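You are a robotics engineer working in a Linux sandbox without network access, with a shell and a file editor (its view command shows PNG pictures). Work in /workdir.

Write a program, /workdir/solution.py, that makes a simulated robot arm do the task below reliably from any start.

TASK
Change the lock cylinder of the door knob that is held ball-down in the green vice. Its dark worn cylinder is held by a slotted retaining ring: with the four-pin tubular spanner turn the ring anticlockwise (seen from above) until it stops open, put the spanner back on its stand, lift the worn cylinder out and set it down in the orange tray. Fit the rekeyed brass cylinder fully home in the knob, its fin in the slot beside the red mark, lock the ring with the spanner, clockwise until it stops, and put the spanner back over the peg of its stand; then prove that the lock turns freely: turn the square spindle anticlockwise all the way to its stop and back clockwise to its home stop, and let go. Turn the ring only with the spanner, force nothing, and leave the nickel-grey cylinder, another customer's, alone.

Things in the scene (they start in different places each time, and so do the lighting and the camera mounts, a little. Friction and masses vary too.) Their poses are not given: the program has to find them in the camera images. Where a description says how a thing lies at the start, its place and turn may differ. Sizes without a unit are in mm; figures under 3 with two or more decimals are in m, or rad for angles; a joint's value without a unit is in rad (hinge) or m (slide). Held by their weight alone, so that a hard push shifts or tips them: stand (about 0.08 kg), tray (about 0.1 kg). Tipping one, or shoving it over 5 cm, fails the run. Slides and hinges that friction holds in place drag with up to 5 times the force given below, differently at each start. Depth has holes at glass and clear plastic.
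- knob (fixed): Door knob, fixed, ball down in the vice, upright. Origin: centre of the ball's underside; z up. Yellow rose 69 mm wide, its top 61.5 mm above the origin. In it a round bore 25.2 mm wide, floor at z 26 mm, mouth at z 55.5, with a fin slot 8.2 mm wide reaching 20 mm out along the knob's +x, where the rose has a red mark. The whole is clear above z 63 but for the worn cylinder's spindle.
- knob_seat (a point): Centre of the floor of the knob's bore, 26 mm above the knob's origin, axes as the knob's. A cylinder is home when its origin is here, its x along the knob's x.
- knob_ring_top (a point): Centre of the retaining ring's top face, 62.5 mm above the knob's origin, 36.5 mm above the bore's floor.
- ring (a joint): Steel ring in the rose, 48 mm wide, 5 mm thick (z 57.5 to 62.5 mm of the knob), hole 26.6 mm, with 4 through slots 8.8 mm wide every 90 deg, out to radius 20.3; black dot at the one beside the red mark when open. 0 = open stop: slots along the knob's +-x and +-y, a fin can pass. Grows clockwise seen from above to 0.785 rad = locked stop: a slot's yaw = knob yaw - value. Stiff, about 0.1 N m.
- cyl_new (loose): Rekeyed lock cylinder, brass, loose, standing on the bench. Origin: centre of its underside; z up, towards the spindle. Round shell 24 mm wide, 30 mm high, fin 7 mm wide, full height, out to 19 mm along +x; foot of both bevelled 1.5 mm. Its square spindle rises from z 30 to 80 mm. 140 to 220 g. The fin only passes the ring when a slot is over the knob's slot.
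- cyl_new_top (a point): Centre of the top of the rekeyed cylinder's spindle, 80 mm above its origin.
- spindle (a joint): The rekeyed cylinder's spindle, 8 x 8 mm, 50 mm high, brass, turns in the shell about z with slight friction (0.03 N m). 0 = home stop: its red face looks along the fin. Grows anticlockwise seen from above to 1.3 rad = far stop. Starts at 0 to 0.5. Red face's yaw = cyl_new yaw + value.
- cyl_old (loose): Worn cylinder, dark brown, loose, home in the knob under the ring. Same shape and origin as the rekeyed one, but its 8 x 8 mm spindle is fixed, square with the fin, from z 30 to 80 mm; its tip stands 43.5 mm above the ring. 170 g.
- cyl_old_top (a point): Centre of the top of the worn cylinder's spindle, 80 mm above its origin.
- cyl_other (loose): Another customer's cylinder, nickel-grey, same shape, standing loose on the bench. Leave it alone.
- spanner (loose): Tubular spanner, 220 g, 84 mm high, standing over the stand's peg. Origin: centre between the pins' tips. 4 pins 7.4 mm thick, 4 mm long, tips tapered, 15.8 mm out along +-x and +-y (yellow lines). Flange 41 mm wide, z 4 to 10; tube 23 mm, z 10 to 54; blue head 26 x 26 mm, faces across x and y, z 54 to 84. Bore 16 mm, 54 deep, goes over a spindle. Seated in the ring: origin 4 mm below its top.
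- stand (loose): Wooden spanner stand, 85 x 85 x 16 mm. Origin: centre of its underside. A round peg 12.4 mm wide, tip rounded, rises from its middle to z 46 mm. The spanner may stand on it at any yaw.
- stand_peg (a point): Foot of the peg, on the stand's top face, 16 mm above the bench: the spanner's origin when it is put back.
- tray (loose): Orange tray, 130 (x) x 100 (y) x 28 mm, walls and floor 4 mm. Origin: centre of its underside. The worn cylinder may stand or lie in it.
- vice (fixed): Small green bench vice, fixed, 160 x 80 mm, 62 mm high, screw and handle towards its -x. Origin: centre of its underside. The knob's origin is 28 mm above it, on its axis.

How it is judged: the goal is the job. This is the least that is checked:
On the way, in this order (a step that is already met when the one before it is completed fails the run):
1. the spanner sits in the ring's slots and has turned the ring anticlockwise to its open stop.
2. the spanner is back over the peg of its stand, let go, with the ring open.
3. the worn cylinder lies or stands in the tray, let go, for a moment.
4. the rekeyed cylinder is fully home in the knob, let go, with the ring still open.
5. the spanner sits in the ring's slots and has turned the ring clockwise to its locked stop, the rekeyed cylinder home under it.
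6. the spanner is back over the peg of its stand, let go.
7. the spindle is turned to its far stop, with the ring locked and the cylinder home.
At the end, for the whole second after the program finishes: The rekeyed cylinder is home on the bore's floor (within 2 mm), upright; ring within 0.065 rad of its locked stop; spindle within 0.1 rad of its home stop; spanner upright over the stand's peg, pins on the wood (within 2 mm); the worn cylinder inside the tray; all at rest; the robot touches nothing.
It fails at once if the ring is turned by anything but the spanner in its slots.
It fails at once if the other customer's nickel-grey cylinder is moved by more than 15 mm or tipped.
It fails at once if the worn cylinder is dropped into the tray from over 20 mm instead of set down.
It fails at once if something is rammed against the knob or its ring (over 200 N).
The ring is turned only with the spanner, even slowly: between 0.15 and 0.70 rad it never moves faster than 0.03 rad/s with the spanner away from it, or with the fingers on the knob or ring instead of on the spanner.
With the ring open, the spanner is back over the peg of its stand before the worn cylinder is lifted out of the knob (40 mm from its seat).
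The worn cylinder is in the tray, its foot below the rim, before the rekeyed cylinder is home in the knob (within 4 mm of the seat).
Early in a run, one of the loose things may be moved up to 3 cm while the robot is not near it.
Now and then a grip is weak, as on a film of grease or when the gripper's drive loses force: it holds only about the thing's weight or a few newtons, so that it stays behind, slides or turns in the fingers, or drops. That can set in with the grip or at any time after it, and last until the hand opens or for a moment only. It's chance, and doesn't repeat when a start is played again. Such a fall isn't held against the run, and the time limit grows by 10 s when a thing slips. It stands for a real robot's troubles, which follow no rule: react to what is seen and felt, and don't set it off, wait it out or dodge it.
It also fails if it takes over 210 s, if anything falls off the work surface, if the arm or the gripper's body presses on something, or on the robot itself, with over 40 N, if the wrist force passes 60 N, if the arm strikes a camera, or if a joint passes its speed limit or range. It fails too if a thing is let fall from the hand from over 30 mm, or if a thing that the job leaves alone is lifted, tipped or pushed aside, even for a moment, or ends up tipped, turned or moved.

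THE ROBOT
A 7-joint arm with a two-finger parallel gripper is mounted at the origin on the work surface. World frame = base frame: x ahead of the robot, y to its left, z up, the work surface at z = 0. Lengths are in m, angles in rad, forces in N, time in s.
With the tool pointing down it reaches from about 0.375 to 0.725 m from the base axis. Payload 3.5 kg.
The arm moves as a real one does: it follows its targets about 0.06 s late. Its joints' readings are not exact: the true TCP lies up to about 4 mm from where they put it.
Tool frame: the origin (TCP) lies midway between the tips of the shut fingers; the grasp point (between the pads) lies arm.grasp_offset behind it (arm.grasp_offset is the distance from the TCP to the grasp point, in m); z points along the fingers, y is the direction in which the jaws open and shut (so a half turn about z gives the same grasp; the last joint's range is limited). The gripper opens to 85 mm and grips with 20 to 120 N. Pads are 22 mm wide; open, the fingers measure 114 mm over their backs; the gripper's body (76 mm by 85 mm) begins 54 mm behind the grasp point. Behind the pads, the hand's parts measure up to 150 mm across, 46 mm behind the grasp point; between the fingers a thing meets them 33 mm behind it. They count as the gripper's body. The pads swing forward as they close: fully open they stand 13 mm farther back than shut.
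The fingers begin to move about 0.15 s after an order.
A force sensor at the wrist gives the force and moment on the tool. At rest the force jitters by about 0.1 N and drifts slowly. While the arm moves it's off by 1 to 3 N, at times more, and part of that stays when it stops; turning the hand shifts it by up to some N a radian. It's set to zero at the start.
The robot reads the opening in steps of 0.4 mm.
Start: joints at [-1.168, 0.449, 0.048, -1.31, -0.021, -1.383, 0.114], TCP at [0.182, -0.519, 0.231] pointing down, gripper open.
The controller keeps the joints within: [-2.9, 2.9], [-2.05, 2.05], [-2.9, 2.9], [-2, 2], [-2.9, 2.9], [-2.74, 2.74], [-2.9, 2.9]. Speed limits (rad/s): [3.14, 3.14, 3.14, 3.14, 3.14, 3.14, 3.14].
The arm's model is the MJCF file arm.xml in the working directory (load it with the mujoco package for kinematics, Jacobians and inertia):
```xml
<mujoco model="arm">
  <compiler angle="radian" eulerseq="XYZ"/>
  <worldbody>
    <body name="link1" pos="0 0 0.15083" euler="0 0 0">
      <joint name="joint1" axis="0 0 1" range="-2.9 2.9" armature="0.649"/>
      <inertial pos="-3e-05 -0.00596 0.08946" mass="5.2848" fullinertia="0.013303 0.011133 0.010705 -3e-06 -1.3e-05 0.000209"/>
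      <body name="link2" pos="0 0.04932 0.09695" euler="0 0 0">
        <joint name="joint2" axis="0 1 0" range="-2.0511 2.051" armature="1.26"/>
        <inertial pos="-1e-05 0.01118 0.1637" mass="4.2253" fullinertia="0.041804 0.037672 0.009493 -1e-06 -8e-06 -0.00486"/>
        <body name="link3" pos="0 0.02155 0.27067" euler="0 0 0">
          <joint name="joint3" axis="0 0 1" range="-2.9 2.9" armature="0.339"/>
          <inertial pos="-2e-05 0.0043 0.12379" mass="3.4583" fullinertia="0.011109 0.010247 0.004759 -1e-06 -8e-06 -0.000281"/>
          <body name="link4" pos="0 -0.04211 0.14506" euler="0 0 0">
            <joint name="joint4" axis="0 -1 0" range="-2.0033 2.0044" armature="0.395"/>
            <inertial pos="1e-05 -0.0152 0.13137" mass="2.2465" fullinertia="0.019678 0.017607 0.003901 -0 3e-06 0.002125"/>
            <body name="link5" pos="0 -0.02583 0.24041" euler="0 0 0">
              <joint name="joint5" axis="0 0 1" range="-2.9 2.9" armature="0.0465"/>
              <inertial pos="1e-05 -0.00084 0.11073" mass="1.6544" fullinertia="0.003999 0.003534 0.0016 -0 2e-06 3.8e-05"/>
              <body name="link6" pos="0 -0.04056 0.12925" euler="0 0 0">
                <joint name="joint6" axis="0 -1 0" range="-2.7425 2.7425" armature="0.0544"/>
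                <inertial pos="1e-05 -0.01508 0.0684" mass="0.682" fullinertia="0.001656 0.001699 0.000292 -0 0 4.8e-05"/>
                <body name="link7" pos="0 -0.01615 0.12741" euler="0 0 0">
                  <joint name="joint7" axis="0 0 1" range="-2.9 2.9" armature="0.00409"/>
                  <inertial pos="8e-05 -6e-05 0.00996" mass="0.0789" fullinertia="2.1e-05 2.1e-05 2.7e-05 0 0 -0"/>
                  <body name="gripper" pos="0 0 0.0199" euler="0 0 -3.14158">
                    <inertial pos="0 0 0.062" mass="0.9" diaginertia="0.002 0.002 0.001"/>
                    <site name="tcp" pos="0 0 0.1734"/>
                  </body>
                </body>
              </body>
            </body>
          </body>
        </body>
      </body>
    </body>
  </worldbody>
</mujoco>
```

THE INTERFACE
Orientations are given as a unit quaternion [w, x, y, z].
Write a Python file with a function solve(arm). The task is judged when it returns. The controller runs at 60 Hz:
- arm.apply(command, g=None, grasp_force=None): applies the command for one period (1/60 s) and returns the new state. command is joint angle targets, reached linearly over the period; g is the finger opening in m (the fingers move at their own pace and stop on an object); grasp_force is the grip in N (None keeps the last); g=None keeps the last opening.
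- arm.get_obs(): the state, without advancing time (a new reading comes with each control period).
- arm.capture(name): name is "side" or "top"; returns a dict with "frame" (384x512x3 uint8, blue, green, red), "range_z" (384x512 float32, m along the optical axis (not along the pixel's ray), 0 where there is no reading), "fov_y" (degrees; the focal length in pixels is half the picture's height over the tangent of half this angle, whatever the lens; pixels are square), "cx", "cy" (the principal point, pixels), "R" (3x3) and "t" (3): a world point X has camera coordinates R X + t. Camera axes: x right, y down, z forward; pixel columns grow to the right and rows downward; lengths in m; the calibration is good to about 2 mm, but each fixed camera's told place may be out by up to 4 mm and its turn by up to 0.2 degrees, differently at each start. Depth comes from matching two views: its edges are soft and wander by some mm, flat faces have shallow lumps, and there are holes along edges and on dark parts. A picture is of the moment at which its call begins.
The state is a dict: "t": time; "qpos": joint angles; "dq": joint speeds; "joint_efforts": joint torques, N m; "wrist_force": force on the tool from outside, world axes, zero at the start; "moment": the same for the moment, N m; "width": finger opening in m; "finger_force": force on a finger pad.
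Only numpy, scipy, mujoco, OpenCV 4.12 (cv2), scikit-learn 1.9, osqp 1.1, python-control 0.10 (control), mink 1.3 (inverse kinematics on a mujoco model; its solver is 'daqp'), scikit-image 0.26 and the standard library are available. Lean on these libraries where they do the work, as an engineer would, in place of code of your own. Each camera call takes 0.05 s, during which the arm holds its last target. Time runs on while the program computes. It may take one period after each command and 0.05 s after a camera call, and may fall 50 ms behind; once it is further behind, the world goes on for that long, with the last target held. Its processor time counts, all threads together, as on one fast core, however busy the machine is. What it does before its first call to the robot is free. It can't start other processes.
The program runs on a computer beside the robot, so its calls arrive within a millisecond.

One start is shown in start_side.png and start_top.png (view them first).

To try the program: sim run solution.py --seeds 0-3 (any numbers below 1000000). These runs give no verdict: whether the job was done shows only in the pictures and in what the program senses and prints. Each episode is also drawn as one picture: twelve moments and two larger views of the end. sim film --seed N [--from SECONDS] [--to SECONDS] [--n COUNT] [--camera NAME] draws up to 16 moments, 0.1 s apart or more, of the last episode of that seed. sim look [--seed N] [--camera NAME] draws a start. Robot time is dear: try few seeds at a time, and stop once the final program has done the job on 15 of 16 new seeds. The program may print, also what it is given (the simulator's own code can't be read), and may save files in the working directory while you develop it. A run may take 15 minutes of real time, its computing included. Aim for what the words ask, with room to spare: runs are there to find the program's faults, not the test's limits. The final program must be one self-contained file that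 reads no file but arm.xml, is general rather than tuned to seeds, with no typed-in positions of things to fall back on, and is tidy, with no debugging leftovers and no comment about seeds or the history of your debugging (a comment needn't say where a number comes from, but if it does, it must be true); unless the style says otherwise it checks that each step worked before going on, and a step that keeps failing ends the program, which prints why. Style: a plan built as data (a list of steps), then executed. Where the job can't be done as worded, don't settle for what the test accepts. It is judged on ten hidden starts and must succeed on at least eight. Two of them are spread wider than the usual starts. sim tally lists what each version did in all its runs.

```bash
cd /workdir; ls -la; sim --help; nproc; python3 --version
```

View /workdir/start_side.png

View /workdir/start_top.png

```text
total 536
drwxr-xr-x  3 agent agent   4096 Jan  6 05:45 .
drwxr-xr-x 23 root  root    4096 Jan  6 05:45 ..
-rw-r--r--  1 agent agent   2422 Jan  1  1970 arm.xml
drwxr-xr-x  2 agent agent   4096 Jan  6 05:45 pics
-rw-r--r--  1 agent agent 275339 Jan  1  1970 start_side.png
-rw-r--r--  1 agent agent 250179 Jan  1  1970 start_top.png
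usage: sim [-h] {run,look,film,tally} ...

positional arguments:
  {run,look,film,tally}

options:
  -h, --help            show this help message and exit
4
Python 3.13.15
```

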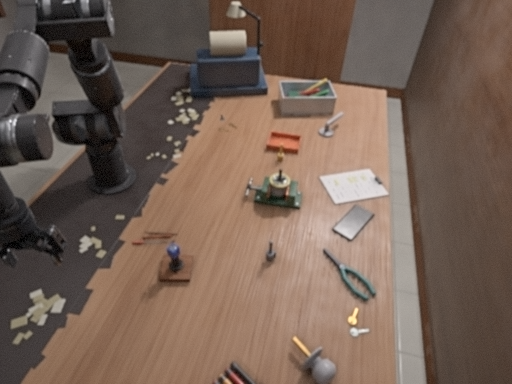

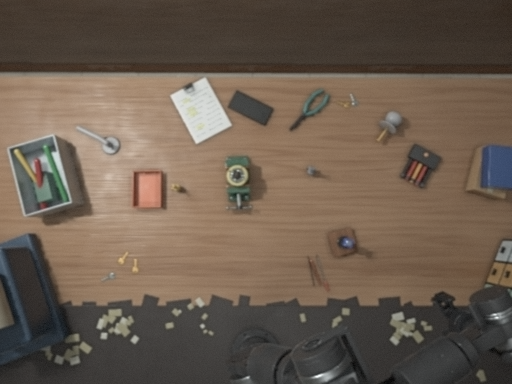

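```bash
cd /workdir; ls -la . pics; for c in run look film tally; do sim $c --help; done; sim tally; python3 -c "import matplotlib; print(matplotlib.__version__)"; python3 -c "import mujoco; print(mujoco.__version__)"; pip list 2>/dev/null
```

```text
.:
total 536
drwxr-xr-x  3 agent agent   4096 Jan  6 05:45 .
drwxr-xr-x 23 root  root    4096 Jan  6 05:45 ..
-rw-r--r--  1 agent agent   2422 Jan  1  1970 arm.xml
drwxr-xr-x  2 agent agent   4096 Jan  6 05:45 pics
-rw-r--r--  1 agent agent 275339 Jan  1  1970 start_side.png
-rw-r--r--  1 agent agent 250179 Jan  1  1970 start_top.png

pics:
total 8
drwxr-xr-x 2 agent agent 4096 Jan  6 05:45 .
drwxr-xr-x 3 agent agent 4096 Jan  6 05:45 ..
usage: sim run [-h] [--seeds SEEDS] [--film] program

positional arguments:
  program

options:
  -h, --help     show this help message and exit
  --seeds SEEDS
  --film
usage: sim look [-h] [--seed SEED] [--camera CAMERA]

options:
  -h, --help       show this help message and exit
  --seed SEED
  --camera CAMERA
usage: sim film [-h] [--seed SEED] [--from START] [--to STOP] [--n N]
                [--camera CAMERA]

options:
  -h, --help       show this help message and exit
  --seed SEED
  --from START
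  --to STOP
  --n N
  --camera CAMERA
usage: sim tally [-h] [program]

positional arguments:
  program

options:
  -h, --help  show this help message and exit
no runs yet
3.11.2
3.10.0
```

```bash
cd /workdir; mkdir -p data; cat > grab.py <<'E'
import numpy as np, pickle, time, os
def solve(arm):
    o=arm.get_obs()
    d={'obs':o,'top':[arm.capture('top') for _ in range(8)],'side':[arm.capture('side') for _ in range(8)]}
    key='%06d'%(int(abs(d['top'][0]['t'][0])*1e8)%1000000)
    pickle.dump(d,open(f'data/g_{key}.pkl','wb'))
    print(key,arm.grasp_offset,o,arm.get_obs()['t'])
    for n in('top','side'):
        c=d[n][0]; print(n,{k:v for k,v in c.items() if k not in('frame','range_z')}, -np.array(c['R']).T@c['t'])
E
time sim run grab.py --seeds 0-3; ls data pics
```

```text
seed 0: ran (2.1 s)
  peaks (forces smoothed over 0.04 s; joint_speed as a share of its limit): {'wrist_N': 0.01, 'joint_speed': 0.0}
  printed:
    322431 0.0187 {'t': 0.0, 'qpos': array([-1.1691305 ,  0.45127606,  0.05047753, -1.30997524, -0.01753563,
           -1.38323035,  0.11444423]), 'dq': array([-0.00141854, -0.00051754, -0.00129652,  0.00016407,  0.00055134,
            0.00211645,  0.00013906]), 'joint_efforts': array([-1.37169545e-01, -3.25260265e+01, -2.25360931e+00,  1.76490329e+01,
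           -1.27517918e+00, -8.10168222e-01,  1.82530280e-02]), 'wrist_force': array([0., 0., 0.]), 'moment': array([-0.00154582, -0.00099989, -0.00232515]), 'finger_force': 0.0, 'width': 0.085426} 0.8
    top {'fov_y': 54.55781548269365, 'cx': 257.0049212958817, 'cy': 195.70307557295712, 'R': array([[-0.00592759, -0.99998045,  0.00198911],
           [-0.99623536,  0.00573333, -0.08649997],
           [ 0.08648687, -0.00249436, -0.99624987]]), 't': array([-0.02322432,  0.53343987,  1.27196855])} [ 0.42128541 -0.0231095   1.31338723]
    side {'fov_y': 55.22409169630393, 'cx': 246.55196859616296, 'cy': 188.25347225496552, 'R': array([[ 0.96786869,  0.25131229,  0.00850497],
           [ 0.17293109, -0.64068586, -0.74807517],
           [-0.18255147,  0.72550931, -0.66355949]]), 't': array([-0.50650707, -0.0298124 ,  1.31855901])} [ 0.7360927  -0.84843577  0.85694826]
seed 1: ran (2.1 s)
  peaks (forces smoothed over 0.04 s; joint_speed as a share of its limit): {'wrist_N': 0.01, 'joint_speed': 0.0}
  printed:
    293453 0.0187 {'t': 0.0, 'qpos': array([-1.16912893,  0.4512775 ,  0.05047533, -1.30997681, -0.01753519,
           -1.3832262 ,  0.11444113]), 'dq': array([-1.20477125e-03,  2.53642094e-05,  1.49254183e-03,  1.42873682e-03,
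            7.34841405e-04,  1.00680917e-03,  5.57880070e-04]), 'joint_efforts': array([-1.35069430e-01, -3.25103997e+01, -2.24609691e+00,  1.76676350e+01,
           -1.26125898e+00, -8.04166417e-01,  1.80083535e-02]), 'wrist_force': array([0., 0., 0.]), 'moment': array([ 0.00229448, -0.00524967,  0.00155317]), 'finger_force': 0.0, 'width': 0.085426} 0.8
    top {'fov_y': 54.55781548269365, 'cx': 257.0049212958817, 'cy': 195.70307557295712, 'R': array([[-2.01834517e-02, -9.99794992e-01, -1.61304083e-03],
           [-9.95242859e-01,  2.02453068e-02, -9.52983699e-02],
           [ 9.53114895e-02, -3.18082678e-04, -9.95447447e-01]]), 't': array([-0.00293453,  0.53191136,  1.29122744])} [ 0.40625294 -0.01329192  1.33603461]
    side {'fov_y': 55.22409169630393, 'cx': 246.55196859616296, 'cy': 188.25347225496552, 'R': array([[ 0.97330195,  0.22861208, -0.02048966],
           [ 0.13886989, -0.65759494, -0.74046205],
           [-0.18275247,  0.71784776, -0.67178577]]), 't': array([-0.50747596, -0.00548499,  1.31825611])} [ 0.73560361 -0.83389896  0.87112626]
seed 2: ran (2.1 s)
  peaks (forces smoothed over 0.04 s; joint_speed as a share of its limit): {'wrist_N': 0.01, 'joint_speed': 0.0}
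  printed:
    505993 0.0187 {'t': 0.0, 'qpos': array([-1.16912682,  0.45127755,  0.05047635, -1.30997539, -0.01753689,
           -1.38322494,  0.11444218]), 'dq': array([ 0.00095461,  0.00060863,  0.00079024, -0.00090167,  0.00055438,
            0.0002609 ,  0.00010599]), 'joint_efforts': array([-1.37451459e-01, -3.25247434e+01, -2.26945248e+00,  1.76488625e+01,
           -1.27089803e+00, -8.09107650e-01,  1.35011794e-03]), 'wrist_force': array([0., 0., 0.]), 'moment': array([ 0.00057786,  0.00301472, -0.00164193]), 'finger_force': 0.0, 'width': 0.085426} 0.8
    top {'fov_y': 54.55781548269365, 'cx': 257.0049212958817, 'cy': 195.70307557295712, 'R': array([[ 0.0149029 , -0.99957633,  0.02500114],
           [-0.99578054, -0.01710134, -0.09015914],
           [ 0.09054849, -0.02355202, -0.99561352]]), 't': array([-0.03505993,  0.53498602,  1.29568259])} [0.41592906 0.00461984 1.33910952]
    side {'fov_y': 55.22409169630393, 'cx': 246.55196859616296, 'cy': 188.25347225496552, 'R': array([[ 0.96949583,  0.24488027,  0.01055869],
           [ 0.17729746, -0.67088421, -0.72005555],
           [-0.16924374,  0.69996288, -0.69383609]]), 't': array([-0.51489483, -0.04463009,  1.32484993])} [ 0.73132375 -0.83119981  0.89252917]
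seed 3: ran (2.1 s)
  peaks (forces smoothed over 0.04 s; joint_speed as a share of its limit): {'wrist_N': 0.01, 'joint_speed': 0.0}
  printed:
    030028 0.0187 {'t': 0.0, 'qpos': array([-1.16912834,  0.45127727,  0.05047478, -1.30997557, -0.01753307,
           -1.38322703,  0.11444267]), 'dq': array([ 1.91538787e-04,  8.97149789e-04, -3.74319734e-04, -5.61305105e-04,
           -1.53868543e-04, -9.92312749e-04, -8.46458836e-05]), 'joint_efforts': array([-1.21586132e-01, -3.25180702e+01, -2.26129387e+00,  1.76345912e+01,
           -1.27130430e+00, -8.00037434e-01,  2.12697442e-02]), 'wrist_force': array([0., 0., 0.]), 'moment': array([-0.00152708, -0.00212291, -0.00324631]), 'finger_force': 0.0, 'width': 0.085426} 0.8
    top {'fov_y': 54.55781548269365, 'cx': 257.0049212958817, 'cy': 195.70307557295712, 'R': array([[ 0.02331886, -0.99968795, -0.00895753],
           [-0.99775568, -0.02270936, -0.06299115],
           [ 0.06276808,  0.01040631, -0.99797389]]), 't': array([-0.01030029,  0.51238483,  1.31091438])} [ 0.42919149 -0.01230292  1.34044177]
    side {'fov_y': 55.22409169630393, 'cx': 246.55196859616296, 'cy': 188.25347225496552, 'R': array([[ 0.96813756,  0.25033292,  0.00656425],
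           [ 0.17265994, -0.64830008, -0.74154943],
           [-0.18137863,  0.71905524, -0.67086612]]), 't': array([-0.49160414, -0.02410334,  1.29883924])} [ 0.7156838  -0.82649866  0.85670044]
4 run
data:
g_030028.pkl
g_293453.pkl
g_322431.pkl
g_505993.pkl

pics:

real	0m12.453s
user	0m0.037s
sys	0m0.010s
```

```bash
cd /workdir; cat > v1.py <<'E'
import numpy as np,pickle,cv2,glob,sys
import matplotlib; matplotlib.use('Agg'); import matplotlib.pyplot as plt
keys=['322431','293453','505993','030028']
def cloud(c,z):
    f=192/np.tan(np.radians(c['fov_y'])/2)
    v,u=np.mgrid[:384,:512]
    P=np.stack([(u-c['cx'])/f*z,(v-c['cy'])/f*z,z],-1)
    return (P-c['t'])@c['R']
fig,ax=plt.subplots(4,4,figsize=(20,15))
for i,k in enumerate(keys):
    d=pickle.load(open(f'data/g_{k}.pkl','rb'))
    for j,n in enumerate(['top','side']):
        im=np.mean([c['frame'] for c in d[n]],0)
        Z=np.array([c['range_z'] for c in d[n]]); cnt=(Z>0).sum(0); z=Z.sum(0)/np.maximum(cnt,1)
        print(n,np.std([c['frame'] for c in d[n]],0).mean(), np.median(Z.std(0)[cnt==8]))
        X=cloud(d[n][0],z); h=np.where(cnt>0,X[...,2],np.nan)
        ax[i,2*j].imshow(im[...,::-1]/255); ax[i,2*j+1].imshow(h,vmin=-.015,vmax=.015,cmap='jet')
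plt.tight_layout(); plt.savefig('pics/a.png',dpi=90)
E
python3 v1.py
```

View /workdir/pics/a.png

```text
top 1.3307397725128747 0.002755011
side 1.924876322947968 0.003284263
top 1.3363254084968124 0.0028661452
side 1.7331544361714697 0.0031598152
top 1.441106149020737 0.0028698265
side 1.800444695368498 0.0031776
top 1.3744904790749173 0.0028461413
side 1.7893723458706035 0.0030809343
```

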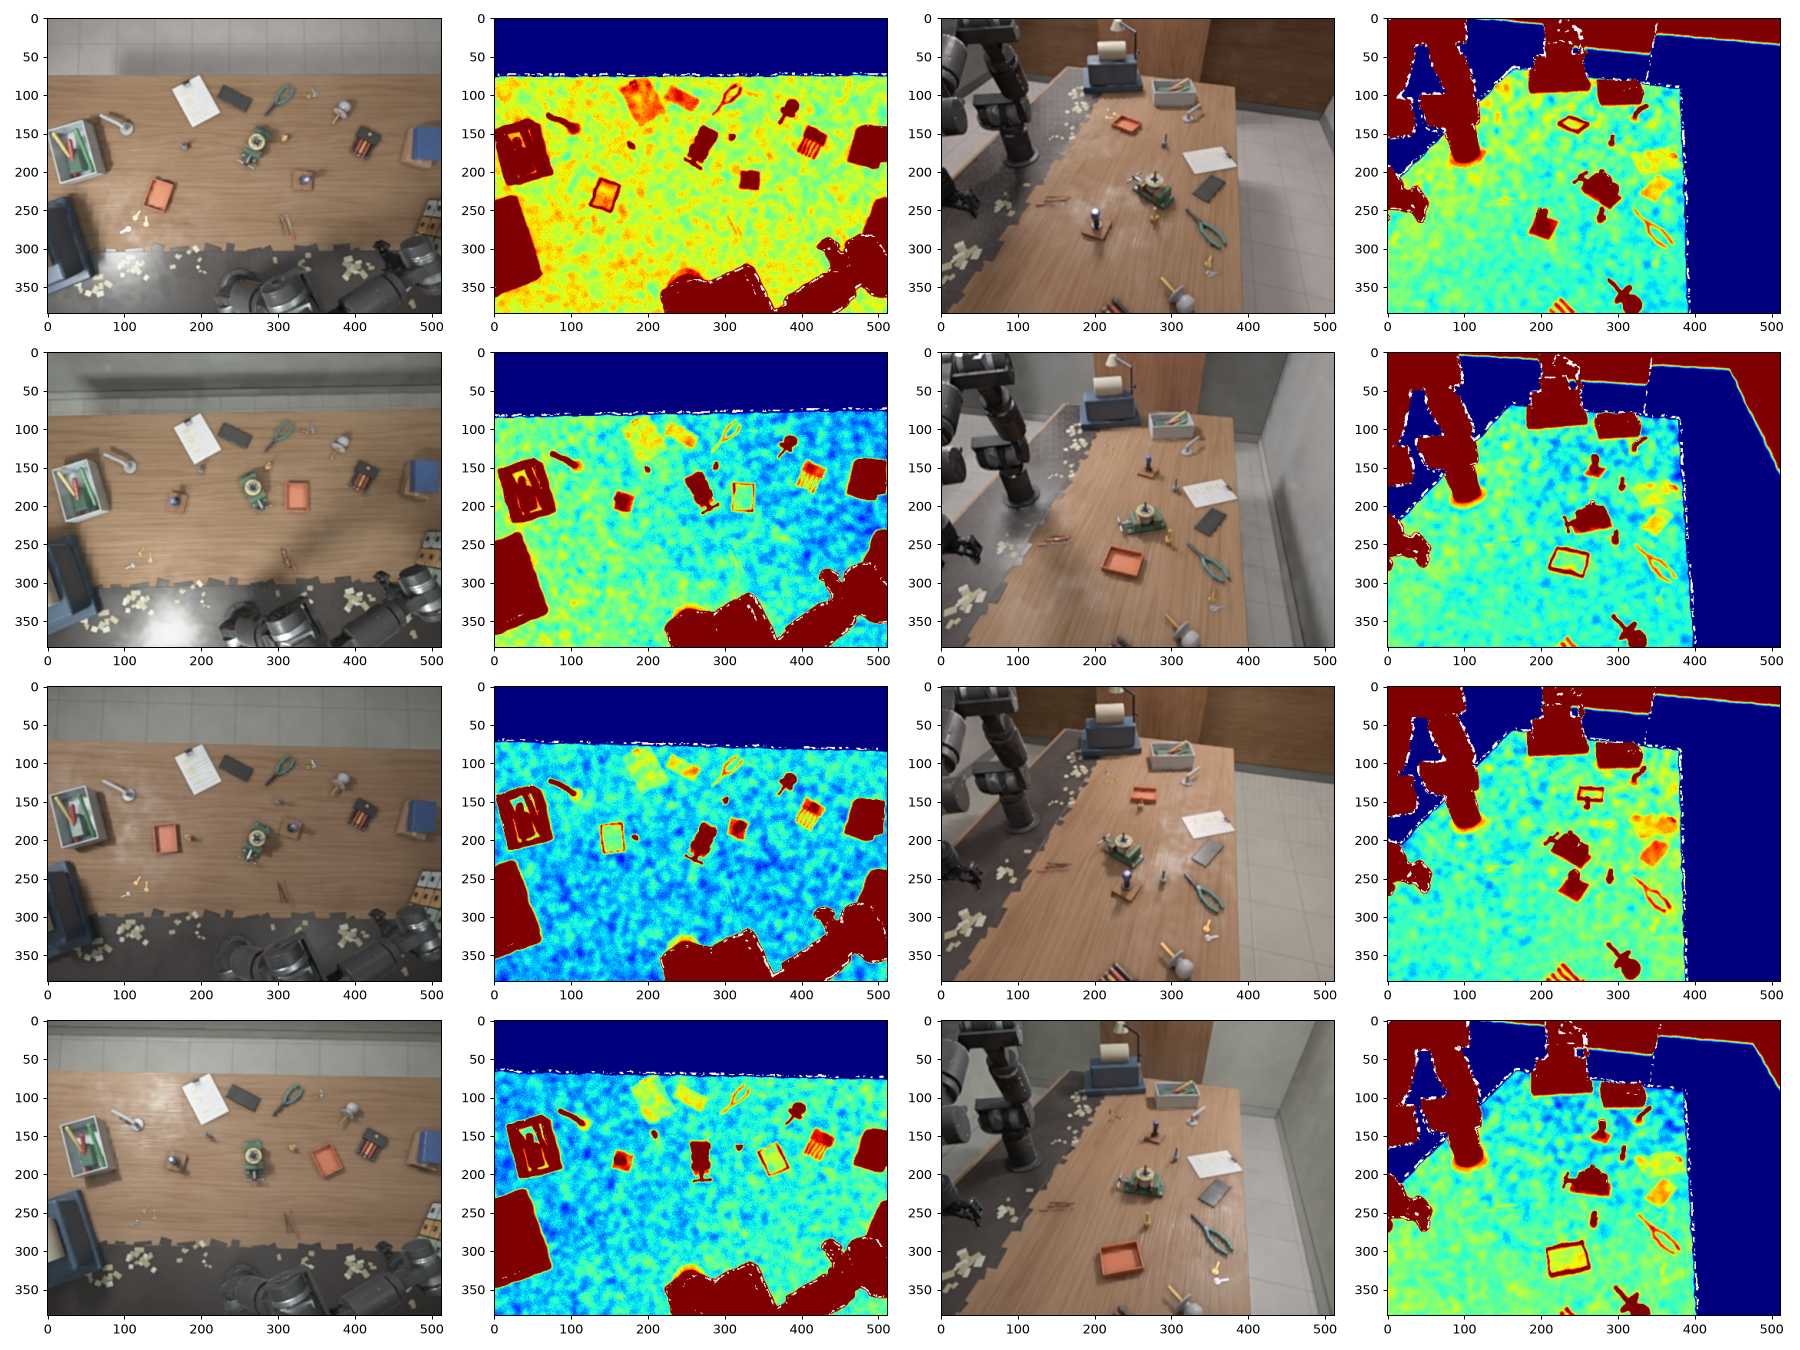

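```bash
cd /workdir; cat > grab.py <<'E'
import numpy as np, pickle, time, os
def solve(arm):
    d={'top':[arm.capture('top') for _ in range(8)],'side':[arm.capture('side') for _ in range(8)]}
    key='%06d'%(int(abs(d['top'][0]['t'][0])*1e8)%1000000)
    pickle.dump(d,open(f'data/g_{key}.pkl','wb'))
    print('KEY',key)
E
sim run grab.py --seeds 4-23 > g.log; python3 - <<'E'
import re,os
t=open('g.log').read()
m=[(0,'322431'),(1,'293453'),(2,'505993'),(3,'030028')]+re.findall(r'seed (\d+):.*?KEY (\d+)',t,re.S)
for s,k in m: os.rename(f'data/g_{k}.pkl',f'data/s{s}.pkl')
E
cat > common.py <<'E'
import numpy as np,pickle,cv2
from scipy import ndimage as ndi
def load(s):
    d=pickle.load(open(f'data/s{s}.pkl','rb')); out={}
    for n in('top','side'):
        c=dict(d[n][0]); c['im']=np.mean([k['frame'] for k in d[n]],0).astype(np.float32)
        Z=np.array([k['range_z'] for k in d[n]]); cnt=(Z>0).sum(0); z=Z.sum(0)/np.maximum(cnt,1)
        c['f']=f=192/np.tan(np.radians(c['fov_y'])/2); v,u=np.mgrid[:384,:512]
        c['X']=(np.stack([(u-c['cx'])/f*z,(v-c['cy'])/f*z,z],-1)-c['t'])@c['R']; c['ok']=cnt>0; c['z']=z
        out[n]=c
    return out
def proj(c,X):
    P=np.asarray(X)@c['R'].T+c['t']; return P[...,:2]/P[...,2:]*c['f']+[c['cx'],c['cy']]
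E
cat > v2.py <<'E'
from common import *
import sys
rows=[]
for s in range(24):
    d=load(s); X=d['top']['X']; r=np.hypot(X[...,0],X[...,1])
    m=d['top']['ok']&(X[...,2]>.012)&(r>.3)&(r<.8)&(X[...,0]>.2)
    l,n=ndi.label(ndi.binary_fill_holes(m)); row=[]; txt=''
    for i in range(1,n+1):
        P=X[(l==i)&d['top']['ok']]; c=P.mean(0)
        if np.hypot(*c[:2])>.74 or len(P)<15: continue
        txt+=' | n%4d r%.2f a%4d h%.3f'%(len(P),np.hypot(*c[:2]),np.degrees(np.arctan2(c[1],c[0])),P[:,2].max())
        if len(P)>700 and P[:,2].max()<.05: continue
        if len(P)>300: c=P[P[:,2]>P[:,2].max()-.025].mean(0); c[2]-=.02
        c[2]=max(c[2],.035)
        t=[]
        for nme in('top','side'):
            u,v=proj(d[nme],c).round().astype(int); w=20
            t.append(cv2.resize(d[nme]['im'][v-w:v+w,u-w:u+w]*1.3,None,fx=6,fy=6,interpolation=cv2.INTER_CUBIC))
        row.append((len(P),np.hstack(t)))
    print(s,txt)
    row.sort(key=lambda a:-a[0]); row=[a[1] for a in row][:4]
    while len(row)<4: row.append(row[0]*0)
    rows.append(np.hstack(row))
cv2.imwrite('pics/a.png',np.vstack(rows[:6])); cv2.imwrite('pics/b.png',np.vstack(rows[6:12]))
E
python3 v2.py
```

View /workdir/pics/a.png

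```text
Traceback (most recent call last):
  File "/workdir/v2.py", line 18, in <module>
    t.append(cv2.resize(d[nme]['im'][v-w:v+w,u-w:u+w]*1.3,None,fx=6,fy=6,interpolation=cv2.INTER_CUBIC))
             ~~~~~~~~~~^^^^^^^^^^^^^^^^^^^^^^^^^^^^^^^^^^^^^^^^^^^^^^^^^^^^^^^^^^^^^^^^^^^^^^^^^^^^^^^^
cv2.error: OpenCV(4.12.0) /io/opencv/modules/imgproc/src/resize.cpp:4208: error: (-215:Assertion failed) !ssize.empty() in function 'resize'
```

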